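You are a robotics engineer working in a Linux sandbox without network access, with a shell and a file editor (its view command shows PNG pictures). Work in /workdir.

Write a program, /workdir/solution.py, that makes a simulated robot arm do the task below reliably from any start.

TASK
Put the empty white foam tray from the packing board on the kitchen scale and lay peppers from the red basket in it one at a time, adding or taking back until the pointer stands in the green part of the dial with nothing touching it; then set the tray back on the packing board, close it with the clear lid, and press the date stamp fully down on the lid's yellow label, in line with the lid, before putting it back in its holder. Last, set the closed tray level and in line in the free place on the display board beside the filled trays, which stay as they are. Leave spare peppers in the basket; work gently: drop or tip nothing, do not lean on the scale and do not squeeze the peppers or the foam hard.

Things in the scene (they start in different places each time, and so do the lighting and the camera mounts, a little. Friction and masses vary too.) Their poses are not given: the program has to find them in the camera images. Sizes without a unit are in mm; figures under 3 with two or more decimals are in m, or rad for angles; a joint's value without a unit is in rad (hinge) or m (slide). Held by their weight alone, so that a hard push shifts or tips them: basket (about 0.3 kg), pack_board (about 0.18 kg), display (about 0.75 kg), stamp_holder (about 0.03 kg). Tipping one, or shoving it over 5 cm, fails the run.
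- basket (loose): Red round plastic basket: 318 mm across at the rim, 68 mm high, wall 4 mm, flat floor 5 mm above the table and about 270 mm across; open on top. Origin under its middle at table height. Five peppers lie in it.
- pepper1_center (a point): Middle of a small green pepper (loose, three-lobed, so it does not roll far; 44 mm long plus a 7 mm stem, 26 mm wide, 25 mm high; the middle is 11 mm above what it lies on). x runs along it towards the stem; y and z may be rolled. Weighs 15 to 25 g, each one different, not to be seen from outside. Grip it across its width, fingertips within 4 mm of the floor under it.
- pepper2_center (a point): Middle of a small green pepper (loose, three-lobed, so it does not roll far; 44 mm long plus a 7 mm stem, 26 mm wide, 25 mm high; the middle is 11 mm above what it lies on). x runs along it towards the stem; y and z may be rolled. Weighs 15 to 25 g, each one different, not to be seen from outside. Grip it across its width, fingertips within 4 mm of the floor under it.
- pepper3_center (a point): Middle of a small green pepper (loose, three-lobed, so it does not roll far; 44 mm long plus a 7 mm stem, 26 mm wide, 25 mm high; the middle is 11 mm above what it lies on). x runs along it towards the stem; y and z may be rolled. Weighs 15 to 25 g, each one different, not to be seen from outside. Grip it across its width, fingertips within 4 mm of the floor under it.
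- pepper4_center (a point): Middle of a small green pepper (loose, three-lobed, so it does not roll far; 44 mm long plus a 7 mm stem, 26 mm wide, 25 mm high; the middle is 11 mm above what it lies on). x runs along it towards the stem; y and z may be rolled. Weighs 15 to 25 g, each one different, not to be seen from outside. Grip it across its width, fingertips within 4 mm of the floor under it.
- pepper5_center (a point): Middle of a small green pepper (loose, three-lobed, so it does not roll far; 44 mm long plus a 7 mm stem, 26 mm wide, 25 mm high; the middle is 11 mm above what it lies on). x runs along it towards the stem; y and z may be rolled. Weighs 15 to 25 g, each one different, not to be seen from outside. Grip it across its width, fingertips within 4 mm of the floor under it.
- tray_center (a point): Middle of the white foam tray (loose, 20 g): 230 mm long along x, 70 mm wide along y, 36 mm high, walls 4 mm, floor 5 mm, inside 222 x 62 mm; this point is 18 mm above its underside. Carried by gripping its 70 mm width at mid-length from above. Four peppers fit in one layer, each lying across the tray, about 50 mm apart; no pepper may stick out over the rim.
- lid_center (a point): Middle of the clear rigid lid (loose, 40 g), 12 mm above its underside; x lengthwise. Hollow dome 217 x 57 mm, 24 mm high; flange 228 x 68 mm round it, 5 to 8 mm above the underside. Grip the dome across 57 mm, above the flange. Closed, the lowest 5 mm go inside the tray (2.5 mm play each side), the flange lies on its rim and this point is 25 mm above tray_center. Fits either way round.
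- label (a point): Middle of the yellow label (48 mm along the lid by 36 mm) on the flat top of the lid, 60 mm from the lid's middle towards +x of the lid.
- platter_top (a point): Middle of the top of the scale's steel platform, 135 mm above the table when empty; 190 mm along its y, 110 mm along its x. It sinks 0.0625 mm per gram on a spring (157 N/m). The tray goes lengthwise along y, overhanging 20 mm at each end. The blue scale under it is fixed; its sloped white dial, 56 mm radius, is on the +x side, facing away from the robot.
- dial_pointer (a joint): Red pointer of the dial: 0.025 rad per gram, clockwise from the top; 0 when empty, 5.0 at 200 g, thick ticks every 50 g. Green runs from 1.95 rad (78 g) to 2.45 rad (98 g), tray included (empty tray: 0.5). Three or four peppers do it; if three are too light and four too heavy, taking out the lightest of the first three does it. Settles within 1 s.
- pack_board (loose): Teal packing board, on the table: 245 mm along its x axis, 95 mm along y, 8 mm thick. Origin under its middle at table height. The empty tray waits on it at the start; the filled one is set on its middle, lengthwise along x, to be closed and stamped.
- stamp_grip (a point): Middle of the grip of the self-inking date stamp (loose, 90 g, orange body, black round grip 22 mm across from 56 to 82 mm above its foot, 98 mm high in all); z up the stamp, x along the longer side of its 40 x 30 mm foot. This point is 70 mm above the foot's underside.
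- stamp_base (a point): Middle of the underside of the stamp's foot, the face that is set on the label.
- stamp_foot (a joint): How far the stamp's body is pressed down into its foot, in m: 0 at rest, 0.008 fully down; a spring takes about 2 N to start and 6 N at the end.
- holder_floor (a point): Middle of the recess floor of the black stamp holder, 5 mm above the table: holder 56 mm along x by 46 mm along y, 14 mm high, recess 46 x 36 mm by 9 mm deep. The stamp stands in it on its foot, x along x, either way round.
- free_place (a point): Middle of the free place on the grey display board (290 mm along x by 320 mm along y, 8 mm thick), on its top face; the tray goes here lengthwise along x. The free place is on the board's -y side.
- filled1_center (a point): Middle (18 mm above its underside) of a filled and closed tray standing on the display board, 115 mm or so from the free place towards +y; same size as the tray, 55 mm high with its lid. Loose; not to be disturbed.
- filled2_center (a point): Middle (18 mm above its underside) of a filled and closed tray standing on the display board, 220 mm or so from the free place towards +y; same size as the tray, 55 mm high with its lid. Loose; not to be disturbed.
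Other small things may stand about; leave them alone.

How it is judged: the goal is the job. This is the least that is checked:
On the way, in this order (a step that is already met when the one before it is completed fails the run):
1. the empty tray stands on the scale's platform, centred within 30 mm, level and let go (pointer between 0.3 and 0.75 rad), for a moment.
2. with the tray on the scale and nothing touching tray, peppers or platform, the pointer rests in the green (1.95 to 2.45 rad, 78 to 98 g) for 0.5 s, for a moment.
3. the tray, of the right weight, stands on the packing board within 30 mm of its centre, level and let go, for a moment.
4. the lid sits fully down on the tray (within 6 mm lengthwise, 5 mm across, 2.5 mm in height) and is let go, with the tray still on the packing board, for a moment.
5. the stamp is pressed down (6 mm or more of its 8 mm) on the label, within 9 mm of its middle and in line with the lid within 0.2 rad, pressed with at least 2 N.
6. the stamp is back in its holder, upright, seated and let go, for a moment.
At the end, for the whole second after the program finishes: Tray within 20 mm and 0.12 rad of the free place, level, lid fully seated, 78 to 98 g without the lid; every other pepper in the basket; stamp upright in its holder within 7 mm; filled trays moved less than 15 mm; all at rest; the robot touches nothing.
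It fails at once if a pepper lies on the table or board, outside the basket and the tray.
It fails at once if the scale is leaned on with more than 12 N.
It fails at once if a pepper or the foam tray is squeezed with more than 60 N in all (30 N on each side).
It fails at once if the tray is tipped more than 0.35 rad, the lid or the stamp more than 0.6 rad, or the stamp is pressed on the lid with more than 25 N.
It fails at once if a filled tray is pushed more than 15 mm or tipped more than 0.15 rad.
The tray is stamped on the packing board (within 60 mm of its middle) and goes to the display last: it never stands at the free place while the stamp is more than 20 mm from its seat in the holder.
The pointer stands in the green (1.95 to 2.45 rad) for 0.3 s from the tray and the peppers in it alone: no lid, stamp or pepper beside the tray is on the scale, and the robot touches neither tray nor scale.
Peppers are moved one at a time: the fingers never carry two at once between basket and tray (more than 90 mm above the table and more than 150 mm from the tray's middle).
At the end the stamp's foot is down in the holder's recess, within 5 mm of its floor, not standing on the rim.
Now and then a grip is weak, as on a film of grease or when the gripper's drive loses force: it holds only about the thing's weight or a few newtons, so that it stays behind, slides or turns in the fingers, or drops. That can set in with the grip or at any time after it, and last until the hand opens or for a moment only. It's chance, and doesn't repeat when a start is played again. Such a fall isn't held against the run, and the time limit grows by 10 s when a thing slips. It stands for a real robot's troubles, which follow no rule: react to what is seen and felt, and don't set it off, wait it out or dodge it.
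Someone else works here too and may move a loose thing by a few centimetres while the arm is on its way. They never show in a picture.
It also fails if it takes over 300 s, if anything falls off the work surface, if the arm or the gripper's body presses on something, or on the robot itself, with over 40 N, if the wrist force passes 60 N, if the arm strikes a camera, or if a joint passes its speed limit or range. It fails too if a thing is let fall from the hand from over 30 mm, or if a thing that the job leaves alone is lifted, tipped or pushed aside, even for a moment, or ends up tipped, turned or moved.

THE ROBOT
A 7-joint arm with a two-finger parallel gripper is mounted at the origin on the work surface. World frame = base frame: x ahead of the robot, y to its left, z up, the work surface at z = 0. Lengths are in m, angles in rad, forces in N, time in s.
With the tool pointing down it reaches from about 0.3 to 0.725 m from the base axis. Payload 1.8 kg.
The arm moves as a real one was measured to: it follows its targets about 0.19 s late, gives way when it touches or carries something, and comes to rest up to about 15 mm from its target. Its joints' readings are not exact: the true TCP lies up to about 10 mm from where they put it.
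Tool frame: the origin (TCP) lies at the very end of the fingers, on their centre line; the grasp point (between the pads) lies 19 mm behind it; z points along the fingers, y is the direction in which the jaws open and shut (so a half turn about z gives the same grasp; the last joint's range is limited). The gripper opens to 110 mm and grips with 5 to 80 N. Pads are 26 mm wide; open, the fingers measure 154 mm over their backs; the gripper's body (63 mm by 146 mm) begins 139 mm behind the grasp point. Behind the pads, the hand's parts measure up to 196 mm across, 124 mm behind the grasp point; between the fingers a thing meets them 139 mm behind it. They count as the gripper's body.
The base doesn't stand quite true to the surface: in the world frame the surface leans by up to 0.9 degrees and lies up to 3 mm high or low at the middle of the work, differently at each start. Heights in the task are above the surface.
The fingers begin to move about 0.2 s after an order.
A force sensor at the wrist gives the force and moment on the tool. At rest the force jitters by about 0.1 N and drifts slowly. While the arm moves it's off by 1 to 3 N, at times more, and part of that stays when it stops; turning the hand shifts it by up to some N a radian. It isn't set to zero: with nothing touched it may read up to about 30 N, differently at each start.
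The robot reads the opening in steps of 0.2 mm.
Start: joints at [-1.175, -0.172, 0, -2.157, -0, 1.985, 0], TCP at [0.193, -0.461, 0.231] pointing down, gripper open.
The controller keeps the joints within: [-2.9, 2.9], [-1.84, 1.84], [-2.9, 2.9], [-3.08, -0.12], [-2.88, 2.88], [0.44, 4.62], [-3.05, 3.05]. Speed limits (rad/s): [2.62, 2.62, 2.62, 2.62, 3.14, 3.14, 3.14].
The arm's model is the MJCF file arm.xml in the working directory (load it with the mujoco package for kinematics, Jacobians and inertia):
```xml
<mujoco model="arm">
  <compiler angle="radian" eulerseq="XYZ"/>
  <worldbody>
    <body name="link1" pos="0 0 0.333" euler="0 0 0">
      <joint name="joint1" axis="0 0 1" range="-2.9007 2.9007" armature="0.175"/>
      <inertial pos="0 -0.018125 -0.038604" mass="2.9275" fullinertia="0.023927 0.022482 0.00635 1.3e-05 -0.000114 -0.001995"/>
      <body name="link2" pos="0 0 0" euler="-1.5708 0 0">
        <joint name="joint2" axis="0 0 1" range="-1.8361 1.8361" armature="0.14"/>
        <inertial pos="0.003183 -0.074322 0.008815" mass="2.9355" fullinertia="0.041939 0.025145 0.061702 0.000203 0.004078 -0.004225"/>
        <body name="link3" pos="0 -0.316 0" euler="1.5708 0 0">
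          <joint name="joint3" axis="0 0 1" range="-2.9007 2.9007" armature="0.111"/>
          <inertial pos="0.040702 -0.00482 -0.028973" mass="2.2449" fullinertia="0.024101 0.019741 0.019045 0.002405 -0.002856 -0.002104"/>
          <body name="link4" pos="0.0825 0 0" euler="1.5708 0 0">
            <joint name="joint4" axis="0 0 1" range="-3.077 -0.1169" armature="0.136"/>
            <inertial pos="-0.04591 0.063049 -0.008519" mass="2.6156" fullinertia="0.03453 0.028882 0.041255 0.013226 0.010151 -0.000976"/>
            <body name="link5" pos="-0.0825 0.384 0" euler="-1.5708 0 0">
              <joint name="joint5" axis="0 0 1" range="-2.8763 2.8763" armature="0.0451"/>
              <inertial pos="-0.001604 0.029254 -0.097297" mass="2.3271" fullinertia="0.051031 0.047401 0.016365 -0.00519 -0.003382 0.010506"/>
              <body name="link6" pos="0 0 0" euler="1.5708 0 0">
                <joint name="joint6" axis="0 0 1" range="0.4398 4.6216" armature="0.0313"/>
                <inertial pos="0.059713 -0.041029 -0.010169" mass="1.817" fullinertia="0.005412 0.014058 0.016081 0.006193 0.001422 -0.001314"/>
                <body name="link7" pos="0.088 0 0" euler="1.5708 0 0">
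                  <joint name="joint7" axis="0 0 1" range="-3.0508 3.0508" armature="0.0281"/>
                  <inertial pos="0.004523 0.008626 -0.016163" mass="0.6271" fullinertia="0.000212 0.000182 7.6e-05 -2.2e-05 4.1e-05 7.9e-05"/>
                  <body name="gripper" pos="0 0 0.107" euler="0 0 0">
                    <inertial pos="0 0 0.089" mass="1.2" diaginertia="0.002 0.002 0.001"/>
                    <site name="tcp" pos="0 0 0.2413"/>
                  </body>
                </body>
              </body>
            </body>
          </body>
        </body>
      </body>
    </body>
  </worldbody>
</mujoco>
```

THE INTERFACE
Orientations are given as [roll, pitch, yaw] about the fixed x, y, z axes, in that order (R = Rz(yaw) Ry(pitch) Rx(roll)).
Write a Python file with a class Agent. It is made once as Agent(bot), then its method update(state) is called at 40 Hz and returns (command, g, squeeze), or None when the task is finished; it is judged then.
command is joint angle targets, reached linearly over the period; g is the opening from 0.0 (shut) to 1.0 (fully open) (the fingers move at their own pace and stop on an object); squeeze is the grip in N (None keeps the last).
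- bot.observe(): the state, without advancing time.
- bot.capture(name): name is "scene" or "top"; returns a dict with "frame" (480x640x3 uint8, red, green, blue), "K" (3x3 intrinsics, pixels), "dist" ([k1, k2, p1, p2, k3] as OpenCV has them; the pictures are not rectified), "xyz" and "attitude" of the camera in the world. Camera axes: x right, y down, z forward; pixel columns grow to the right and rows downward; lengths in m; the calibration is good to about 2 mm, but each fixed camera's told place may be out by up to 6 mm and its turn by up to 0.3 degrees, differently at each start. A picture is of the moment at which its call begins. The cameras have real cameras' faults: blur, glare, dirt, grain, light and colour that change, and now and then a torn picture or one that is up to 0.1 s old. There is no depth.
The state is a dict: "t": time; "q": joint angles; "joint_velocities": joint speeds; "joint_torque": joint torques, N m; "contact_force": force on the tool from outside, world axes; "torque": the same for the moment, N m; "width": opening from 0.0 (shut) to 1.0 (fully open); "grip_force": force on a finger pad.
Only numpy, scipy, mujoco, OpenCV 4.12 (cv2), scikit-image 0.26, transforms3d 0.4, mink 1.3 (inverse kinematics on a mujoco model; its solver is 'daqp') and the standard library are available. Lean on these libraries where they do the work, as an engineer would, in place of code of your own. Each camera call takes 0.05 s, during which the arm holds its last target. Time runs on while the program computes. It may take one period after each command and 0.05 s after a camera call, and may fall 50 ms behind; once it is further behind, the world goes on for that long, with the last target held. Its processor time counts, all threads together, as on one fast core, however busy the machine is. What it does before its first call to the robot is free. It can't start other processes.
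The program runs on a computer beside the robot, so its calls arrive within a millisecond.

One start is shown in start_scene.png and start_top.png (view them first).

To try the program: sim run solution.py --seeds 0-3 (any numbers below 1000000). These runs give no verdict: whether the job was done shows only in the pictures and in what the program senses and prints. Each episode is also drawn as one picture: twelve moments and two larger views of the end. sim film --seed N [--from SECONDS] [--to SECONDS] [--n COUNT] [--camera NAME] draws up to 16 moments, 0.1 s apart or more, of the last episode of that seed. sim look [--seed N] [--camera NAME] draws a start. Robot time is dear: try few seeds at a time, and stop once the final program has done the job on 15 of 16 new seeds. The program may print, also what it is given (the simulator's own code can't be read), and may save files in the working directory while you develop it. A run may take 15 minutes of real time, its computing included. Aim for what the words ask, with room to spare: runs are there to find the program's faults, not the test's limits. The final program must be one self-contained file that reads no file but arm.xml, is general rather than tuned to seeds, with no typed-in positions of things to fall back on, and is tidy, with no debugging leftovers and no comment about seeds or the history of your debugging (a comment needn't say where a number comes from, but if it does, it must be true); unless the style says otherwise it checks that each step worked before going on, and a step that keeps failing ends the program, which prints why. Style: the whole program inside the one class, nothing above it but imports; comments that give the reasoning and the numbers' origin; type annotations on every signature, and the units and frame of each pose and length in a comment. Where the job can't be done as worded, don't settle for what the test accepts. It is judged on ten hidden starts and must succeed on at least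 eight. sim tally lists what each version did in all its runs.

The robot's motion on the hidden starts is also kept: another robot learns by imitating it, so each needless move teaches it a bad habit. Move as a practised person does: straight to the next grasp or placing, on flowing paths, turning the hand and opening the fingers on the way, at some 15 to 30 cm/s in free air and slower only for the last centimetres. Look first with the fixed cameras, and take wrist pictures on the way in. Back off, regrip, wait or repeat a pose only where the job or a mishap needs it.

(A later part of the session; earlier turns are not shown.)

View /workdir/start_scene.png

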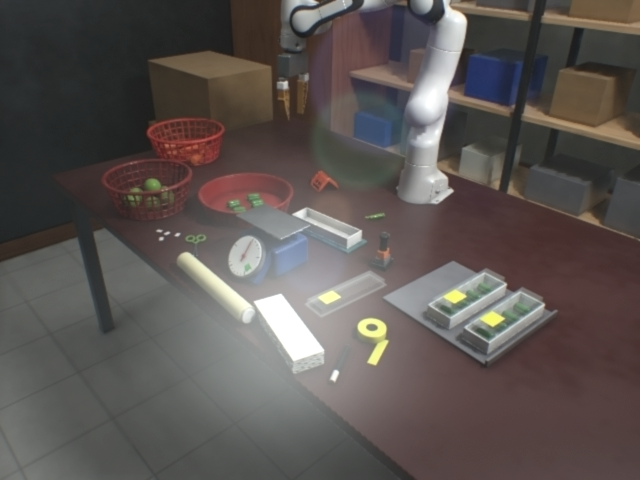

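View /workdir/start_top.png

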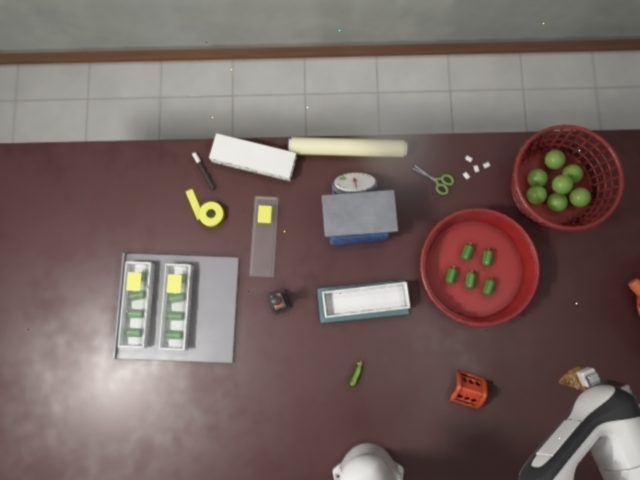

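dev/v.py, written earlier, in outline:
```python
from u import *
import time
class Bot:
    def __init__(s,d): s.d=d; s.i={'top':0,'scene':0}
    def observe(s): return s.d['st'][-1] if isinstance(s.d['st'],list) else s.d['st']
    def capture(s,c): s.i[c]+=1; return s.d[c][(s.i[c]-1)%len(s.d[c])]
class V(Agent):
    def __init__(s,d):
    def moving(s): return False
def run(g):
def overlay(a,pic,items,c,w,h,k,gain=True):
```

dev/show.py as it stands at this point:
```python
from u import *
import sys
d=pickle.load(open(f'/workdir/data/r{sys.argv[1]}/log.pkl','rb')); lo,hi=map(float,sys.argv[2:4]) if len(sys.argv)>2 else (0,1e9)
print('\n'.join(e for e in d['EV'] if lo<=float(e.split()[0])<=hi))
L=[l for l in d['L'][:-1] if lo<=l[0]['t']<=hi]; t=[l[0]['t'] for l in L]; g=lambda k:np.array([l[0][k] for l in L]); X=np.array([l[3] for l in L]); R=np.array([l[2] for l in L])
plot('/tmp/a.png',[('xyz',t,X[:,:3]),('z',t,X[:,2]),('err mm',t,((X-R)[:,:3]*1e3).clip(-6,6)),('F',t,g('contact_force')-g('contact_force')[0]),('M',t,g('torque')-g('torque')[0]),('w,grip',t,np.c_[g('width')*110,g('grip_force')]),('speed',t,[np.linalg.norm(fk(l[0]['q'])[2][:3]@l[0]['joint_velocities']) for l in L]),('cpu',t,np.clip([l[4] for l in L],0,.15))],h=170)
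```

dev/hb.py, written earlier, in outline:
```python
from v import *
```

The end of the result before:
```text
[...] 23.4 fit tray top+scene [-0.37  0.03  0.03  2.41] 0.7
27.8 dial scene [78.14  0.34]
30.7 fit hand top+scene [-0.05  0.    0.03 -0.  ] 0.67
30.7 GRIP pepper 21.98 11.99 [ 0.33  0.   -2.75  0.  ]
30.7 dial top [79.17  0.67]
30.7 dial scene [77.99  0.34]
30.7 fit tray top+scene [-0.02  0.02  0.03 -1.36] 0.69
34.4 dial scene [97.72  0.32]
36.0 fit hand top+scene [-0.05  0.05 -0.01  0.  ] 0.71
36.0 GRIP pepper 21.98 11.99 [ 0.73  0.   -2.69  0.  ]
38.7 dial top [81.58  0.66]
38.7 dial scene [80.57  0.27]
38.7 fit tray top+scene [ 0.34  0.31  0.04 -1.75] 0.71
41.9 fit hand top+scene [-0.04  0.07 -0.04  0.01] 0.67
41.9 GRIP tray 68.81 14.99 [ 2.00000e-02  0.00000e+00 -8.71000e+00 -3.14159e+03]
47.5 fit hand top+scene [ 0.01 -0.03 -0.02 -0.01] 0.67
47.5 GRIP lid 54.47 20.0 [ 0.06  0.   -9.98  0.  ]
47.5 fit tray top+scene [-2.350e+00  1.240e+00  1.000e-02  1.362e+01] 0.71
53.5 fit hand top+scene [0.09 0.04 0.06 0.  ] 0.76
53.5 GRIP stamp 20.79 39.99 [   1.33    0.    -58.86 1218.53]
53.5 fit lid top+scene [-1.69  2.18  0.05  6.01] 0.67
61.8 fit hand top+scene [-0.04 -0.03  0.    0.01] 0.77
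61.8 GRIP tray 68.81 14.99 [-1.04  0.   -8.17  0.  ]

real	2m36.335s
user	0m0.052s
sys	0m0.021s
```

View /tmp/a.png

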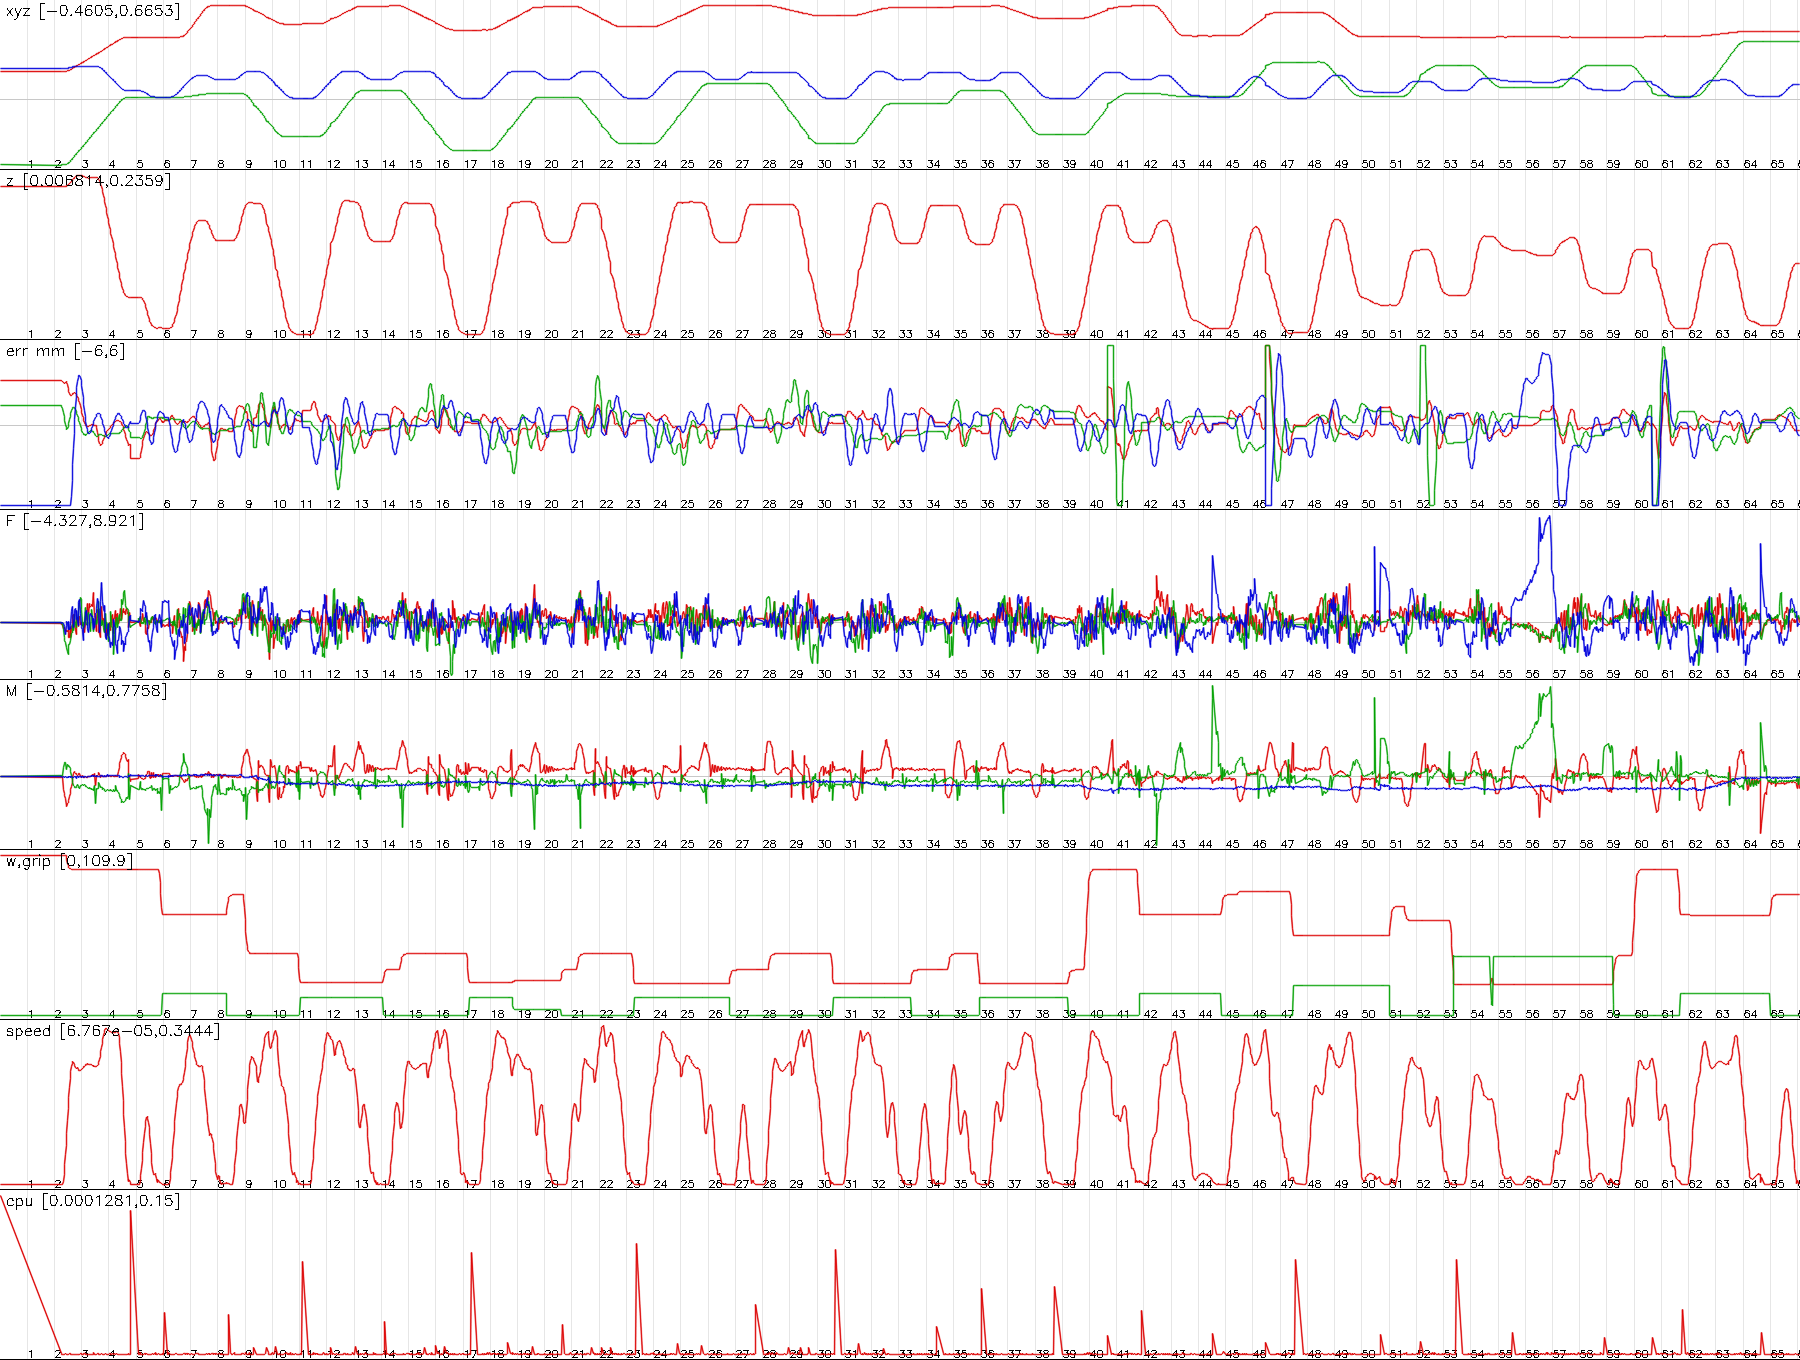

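```bash
cd /workdir/dev; export OMP_NUM_THREADS=1; cat > rl.py <<'E'
from v import *
def rload(s):
    d=pickle.load(open(f'/workdir/data/r{s}/log.pkl','rb'))
    for i,p in enumerate(d['PICS']): p['fn']=f'/workdir/data/r{s}/{i}'
    return d
def pic(a,p,state=True):
    sh=[dict(x,frame=cv2.imread(f"{p['fn']}_{j}.png")) for j,x in enumerate(p['shots'])]
    a.bot=Bot({'st':p['st'],p['cam']:sh}); a.state=p['st']
    if state: a.calibration=p['cal'].copy(); a.poses={k:v.copy() for k,v in p['poses'].items()}; a.spares=list(p['spares'])
    return a.capture(p['cam'],len(sh))
def agent(d):
    P=d['PICS']; a=V({'st':P[0]['st'],**{p['cam']:[dict(x,frame=cv2.imread(f"{p['fn']}_{j}.png")) for j,x in enumerate(p['shots'])] for p in P[:2]}}); survey(a); return a
def ends(seeds):
    I=[]
    for s in seeds:
        d=rload(s); a=V({'st':d['PICS'][0]['st']})
        for p in d['PICS'][-2:]: I.append(overlay(a,pic(a,p),[],[.55,.05,.06],400,230,2))
    save('/tmp/b.png',tile(I,2))
E
python - <<'E'
from rl import *
ends([2,3,4,5])
for s in(2,3,4,5):
    L=rload(s)['L'][:-1]; last=-9
    for i,l in enumerate(L[1:],1):
        if l[1][1]==0 and L[i-1][0]['grip_force']>.9*l[1][2]>l[0]['grip_force'] and i>last+30:
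            last=i; print(s,round(l[0]['t'],2),l[3],[(round(x[0]['width']*110,1),round(x[0]['grip_force'],1)) for x in L[i-2:i+14]])
E
```

View /tmp/b.png

```text
2 18.16 [ 0.537 -0.371  0.007 -0.361] [(21.7, 12.0), (21.7, 12.0), (24.1, 1.6), (24.1, 1.6), (24.1, 1.6), (24.1, 1.6), (24.1, 1.6), (24.1, 1.6), (23.9, 1.6), (23.4, 1.6), (22.2, 1.5), (19.1, 1.5), (15.3, 1.5), (13.4, 0.9), (7.9, 0.0), (4.8, 0.0)]
4 18.82 [ 0.567 -0.181  0.196 -0.37 ] [(22.5, 12.0), (22.5, 12.0), (22.7, 6.6), (23.2, 4.7), (23.2, 4.1), (23.4, 3.9), (23.4, 3.8), (23.4, 3.8), (23.4, 3.7), (23.4, 3.7), (23.4, 3.7), (23.4, 3.7), (23.4, 3.7), (23.4, 3.7), (23.4, 3.7), (23.4, 3.7)]
4 54.73 [0.439 0.133 0.147 0.749] [(20.8, 40.0), (20.8, 40.0), (21.7, 22.2), (24.1, 9.8), (25.1, 7.1), (25.3, 6.4), (21.0, 40.2), (20.8, 40.0), (20.8, 40.0), (20.8, 40.0), (20.8, 40.0), (20.8, 40.0), (20.8, 40.0), (20.8, 40.0), (20.8, 40.0), (20.8, 40.0)]
5 47.43 [ 0.444  0.252  0.011 -0.067] [(54.5, 20.0), (54.5, 20.0), (56.1, 3.3), (56.1, 3.3), (56.1, 3.3), (56.1, 3.3), (56.1, 3.3), (56.1, 3.3), (56.1, 3.3), (55.9, 3.3), (55.9, 3.2), (55.4, 3.2), (54.0, 3.2), (39.2, 0.0), (23.2, 0.0), (13.6, 0.0)]
```

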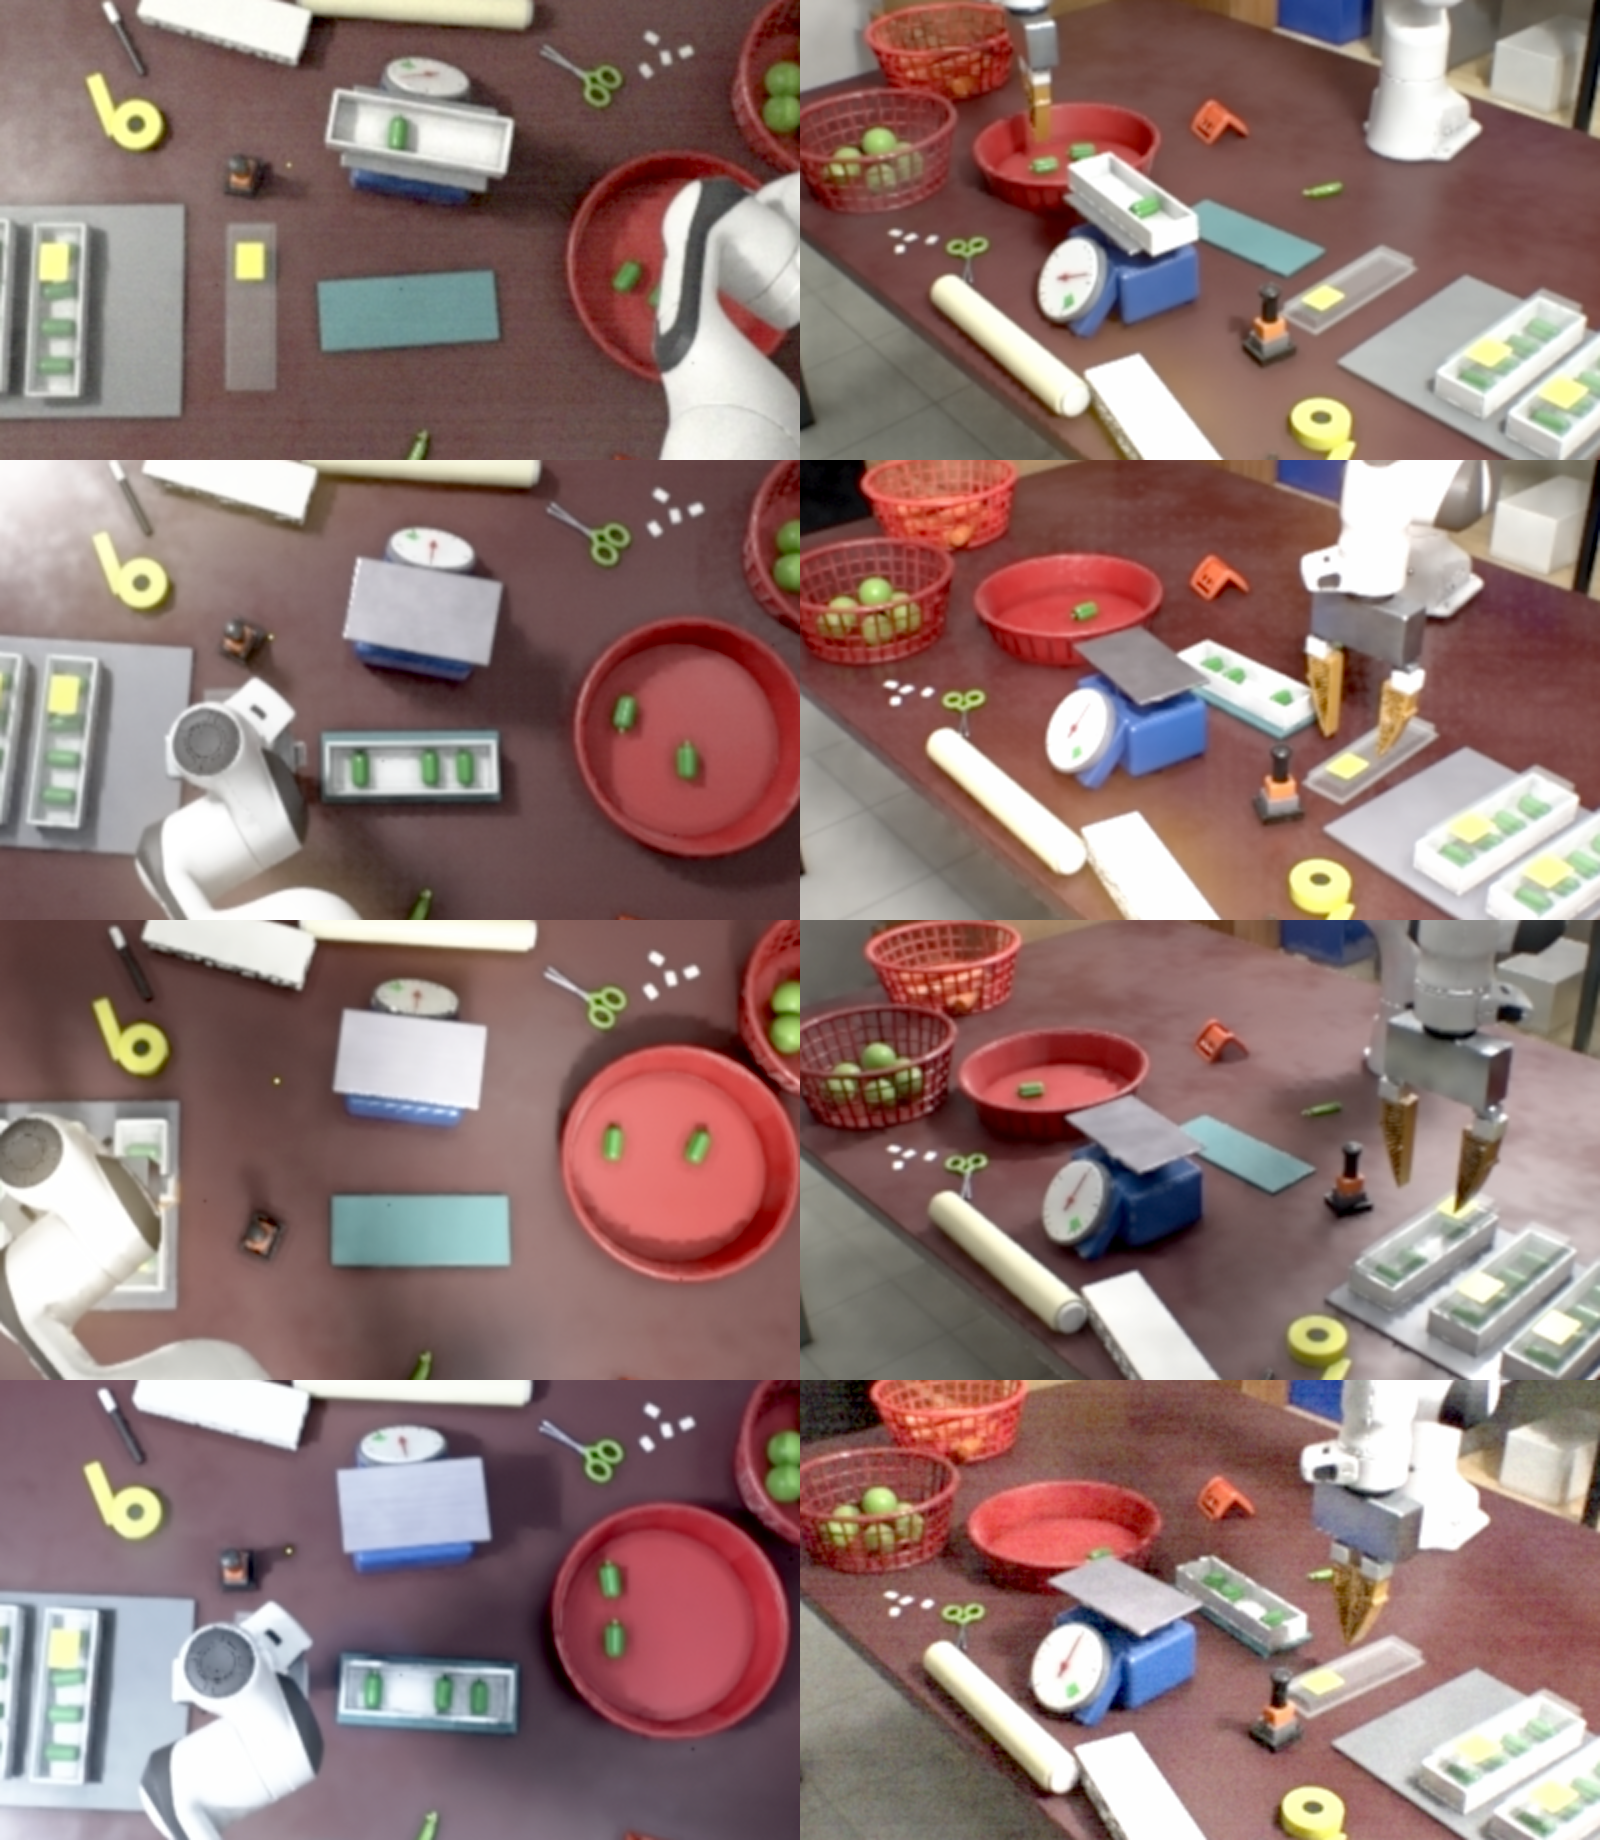

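```bash
cd /workdir/dev; export OMP_NUM_THREADS=1; for s in 2 3 5; do python show.py $s | grep -E "dial|fit tray|GRIP"; echo; done; cat > hb2.py <<'E'
from rl import *
from hb import bundle
import sys
sets=[]
for s in map(int,sys.argv[1:]):
    d=rload(s); a=V({'st':d['PICS'][0]['st']}); top,sc=[pic(a,p) for p in d['PICS'][:2]]; first=[p for p in d['PICS'] if p['why']=='look_at_hand'][0]; a.poses=dict(first['poses'])
    for n in('display','scale','basket','lid','tray'): a.fit([top,sc],n,a.poses[n],True,7)
    c,i=a.calibration.copy(),a.information.copy(); L=[pic(a,p,False) for p in d['PICS'] if p['why'] in('look_at_hand','set_down_on') and not p['moving']]+[sc]; a.calibration=d['PICS'][-1]['cal'].copy(); a.poses={k:v for k,v in a.poses.items() if k=='scale'}
    sets.append((a,c,i,L))
H,r=bundle(sets,V.H,5); print(r[2])
E
python hb2.py 2 3 4 5
```

```text
5.0 fit tray top+scene [-1.48 -3.38  0.02  0.72] 0.73
6.3 GRIP tray 68.57 15.0 [-0.78  0.   -9.17  0.  ]
11.5 GRIP pepper 21.98 11.97 [ 0.28  0.   -2.68  0.  ]
11.5 dial top [20.45  0.45]
11.5 dial scene [19.85  0.18]
11.5 fit tray top+scene [1.47 0.71 0.01 2.94] 0.83
17.9 GRIP pepper 21.74 12.0 [-0.02  0.   -2.44  0.  ]
17.9 dial top [39.86  0.65]
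17.9 dial scene [39.26  0.16]
17.9 fit tray top+scene [ 0.05 -0.38  0.   -0.39] 0.82

4.9 fit tray top+scene [ 1.89  1.    0.03 -0.3 ] 0.7
6.1 GRIP tray 68.81 15.0 [ 0.04  0.   -8.56  0.  ]
11.4 GRIP pepper 22.46 11.97 [-8.20000e-01  0.00000e+00 -1.47000e+00  3.14159e+03]
11.4 dial top [19.79  0.24]
11.4 dial scene [20.05  0.2 ]
11.4 fit tray top+scene [-1.47 -0.07  0.04 -9.35] 0.79
18.0 GRIP pepper 22.46 11.99 [ 0.31  0.   -2.32  0.  ]
18.0 dial top [36.81  0.33]
18.0 dial scene [36.45  0.16]
18.0 fit tray top+scene [-0.73  0.7   0.04  4.71] 0.79
23.7 GRIP pepper 22.46 11.99 [-0.    0.   -2.85  0.  ]
23.7 dial top [54.51  0.43]
23.7 dial scene [53.69  0.14]
23.7 fit tray top+scene [-0.24 -0.14  0.05  0.06] 0.78
28.0 dial scene [77.88  0.16]
31.2 GRIP pepper 22.46 11.98 [ 0.52  0.   -2.49  0.  ]
31.2 dial top [77.3  0.5]
31.2 dial scene [77.9   0.16]
31.2 fit tray top+scene [0.26 0.16 0.06 2.47] 0.78
35.4 dial scene [101.52   0.26]
37.0 GRIP pepper 22.94 11.95 [ 8.70000e-01  0.00000e+00 -1.49000e+00  3.14159e+03]
39.7 dial top [84.09  0.58]
39.7 dial scene [84.63  0.17]
39.7 fit tray top+scene [ 0.02  1.03  0.06 -2.56] 0.79
43.0 GRIP tray 68.81 14.99 [-3.00000e-01  0.00000e+00 -9.21000e+00 -3.14159e+03]

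4.7 fit tray top+scene [-0.2  -0.64  0.    0.29] 0.78
5.9 GRIP tray 68.57 15.0 [-1.30000e-01  0.00000e+00 -8.50000e+00  3.14159e+03]
11.4 GRIP pepper 22.46 11.98 [ 0.18  0.   -1.8   0.  ]
11.4 dial top [19.38  0.23]
11.4 dial scene [20.43  0.16]
11.4 fit tray top+scene [ 0.21 -1.85  0.02  2.97] 0.77
17.6 GRIP pepper 22.46 12.0 [ 0.08  0.   -2.5   0.  ]
17.6 dial top [37.38  0.36]
17.6 dial scene [38.55  0.15]
17.6 fit tray top+scene [ 0.23  0.01  0.02 -0.26] 0.76
23.8 GRIP pepper 22.7 11.99 [ 0.19  0.   -2.65  0.  ]
23.8 dial top [55.1   0.58]
23.8 dial scene [54.96  0.16]
23.8 fit tray top+scene [-0.08 -0.01  0.03 -0.57] 0.74
27.5 dial scene [75.5   0.17]
30.0 GRIP pepper 22.46 11.99 [ 0.35  0.   -2.86  0.  ]
30.0 dial top [74.97  0.78]
30.0 dial scene [75.57  0.18]
30.0 fit tray top+scene [-0.35 -0.22  0.02  0.48] 0.73
34.3 dial scene [97.8   0.21]
35.7 GRIP pepper 22.46 12.0 [ 0.86  0.   -2.59  0.  ]
38.4 dial top [80.61  0.84]
38.4 dial scene [81.41  0.26]
38.4 fit tray top+scene [0.14 0.36 0.03 0.57] 0.74
41.6 GRIP tray 68.57 15.0 [-7.80000e-01  0.00000e+00 -8.93000e+00  3.14159e+03]
47.1 GRIP lid 54.47 20.0 [  0.13   0.   -11.51   0.  ]
47.1 fit tray top+scene [0.04 1.41 0.   5.64] 0.73

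H [0.0337, 0.4184, 0.0469, 0.144, 0.1599, 0.2297, 0.0006, 0.0129, 0.013, 0.0028, 0.0327, 0.0013, 0.0088, 0.0333, 0.0015, 0.0274, 0.0288, 0.1468, 0.1226, 0.0266, 0.0002] 
sd [0.144 1.223 0.12  0.156 0.82  4.    0.07  0.094 0.115 0.406 0.394 0.87  0.267 0.129 0.507 0.128 0.147 0.822 0.823 0.097 0.336]
[-5.3 -3.2 -2.7  2.2 -0.2  1.  -3.  -3.8 -3.5 -8.9  1.   0.8  4.1  6.5 -2.9 -2.7 19.3  4.2 10.5  5.5 -0.   1.7] 
  top [-0.013 -0.047  0.065  0.93 ] [0.031 0.037] scene [ 0.031 -0.023 -0.096  0.685] [0.074 0.072]
[  1.5   3.7  -3.   -1.1   1.   -0.4  -1.   -0.6   4.8  -1.4  -1.9  -1.6   3.3   4.6  -2.2   0.1  23.3   5.2   5.8   1.2 -11.4  -2.5] 
  top [ 0.01   0.008 -0.035  0.948] [0.056 0.025] scene [-0.    -0.025 -0.066  0.651] [0.052 0.102]
[ 3.7 -0.4  2.1 -0.5 -0.5  4.2 -0.3 -1.9 -1.4 -1.1 -4.2 -2.3 -0.6  8.8  1.1 -3.2 22.3  6.   4.5 -2.5 12.9  3.4] 
  top [ 0.004  0.013 -0.034  0.911] [0.046 0.1  ] scene [ 0.002  0.026 -0.162  0.643] [0.079 0.101]
[ 1.2 -0.8  2.4 -0.1  0.3  5.5 -2.2 -2.8  0.1  0.  -3.7 -4.7  2.6  7.7 -2.  -3.5 20.9  3.4 13.6  6.  -4.1 -1. ] 
  top [-0.004  0.002 -0.017  0.932] [0.067 0.086] scene [ 0.008  0.031 -0.09   0.556] [0.099 0.079]
[[ 1.    -0.004 -0.062 -0.116  0.902]
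 [ 0.    -0.002 -0.071 -0.214  0.702]
 [ 1.     0.04   0.19   0.024  0.901]
 [ 0.    -0.095 -0.026 -0.229  0.667]
 [ 1.     0.036 -0.061 -0.023  0.937]
 [ 0.    -0.014  0.153 -0.12   0.608]
 [ 1.    -0.052  0.009 -0.122  0.938]
 [ 0.     0.038  0.316 -0.19   0.667]
 [ 1.    -0.038  0.015 -0.074  0.94 ]
 [ 0.    -0.095  0.093  0.034  0.62 ]
 [ 1.     0.008  0.019  0.045  0.915]
 [ 0.     0.046 -0.044 -0.282  0.547]
 [ 1.     0.063 -0.011  0.148  0.92 ]
 [ 0.     0.064 -0.126 -0.207  0.591]
 [ 1.     0.031 -0.034  0.133  0.909]
 [ 0.     0.131  0.076 -0.169  0.618]
 [ 1.     0.017  0.155  0.008  0.903]
 [ 0.    -0.092 -0.061 -0.143  0.617]
 [ 1.     0.08   0.132 -0.158  0.893]
 [ 0.    -0.015  0.005 -0.085  0.621]
 [ 1.     0.003  0.077 -0.039  0.912]
 [ 0.    -0.133  0.047 -0.18   0.678]
 [ 1.    -0.079 -0.135 -0.126  0.887]
 [ 0.     0.058 -0.004 -0.189  0.696]
 [ 1.     0.001 -0.036 -0.087  0.913]
 [ 0.     0.075  0.074 -0.111  0.621]
 [ 1.    -0.09  -0.134 -0.087  0.861]
 [ 0.     0.065 -0.047 -0.226  0.68 ]
 [ 1.     0.036  0.165 -0.012  0.91 ]
 [ 0.    -0.122 -0.002 -0.199  0.688]
 [ 1.     0.01  -0.081 -0.05   0.938]
 [ 0.     0.093 -0.034 -0.113  0.69 ]
 [ 0.     0.033  0.091 -0.139  0.615]]
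```

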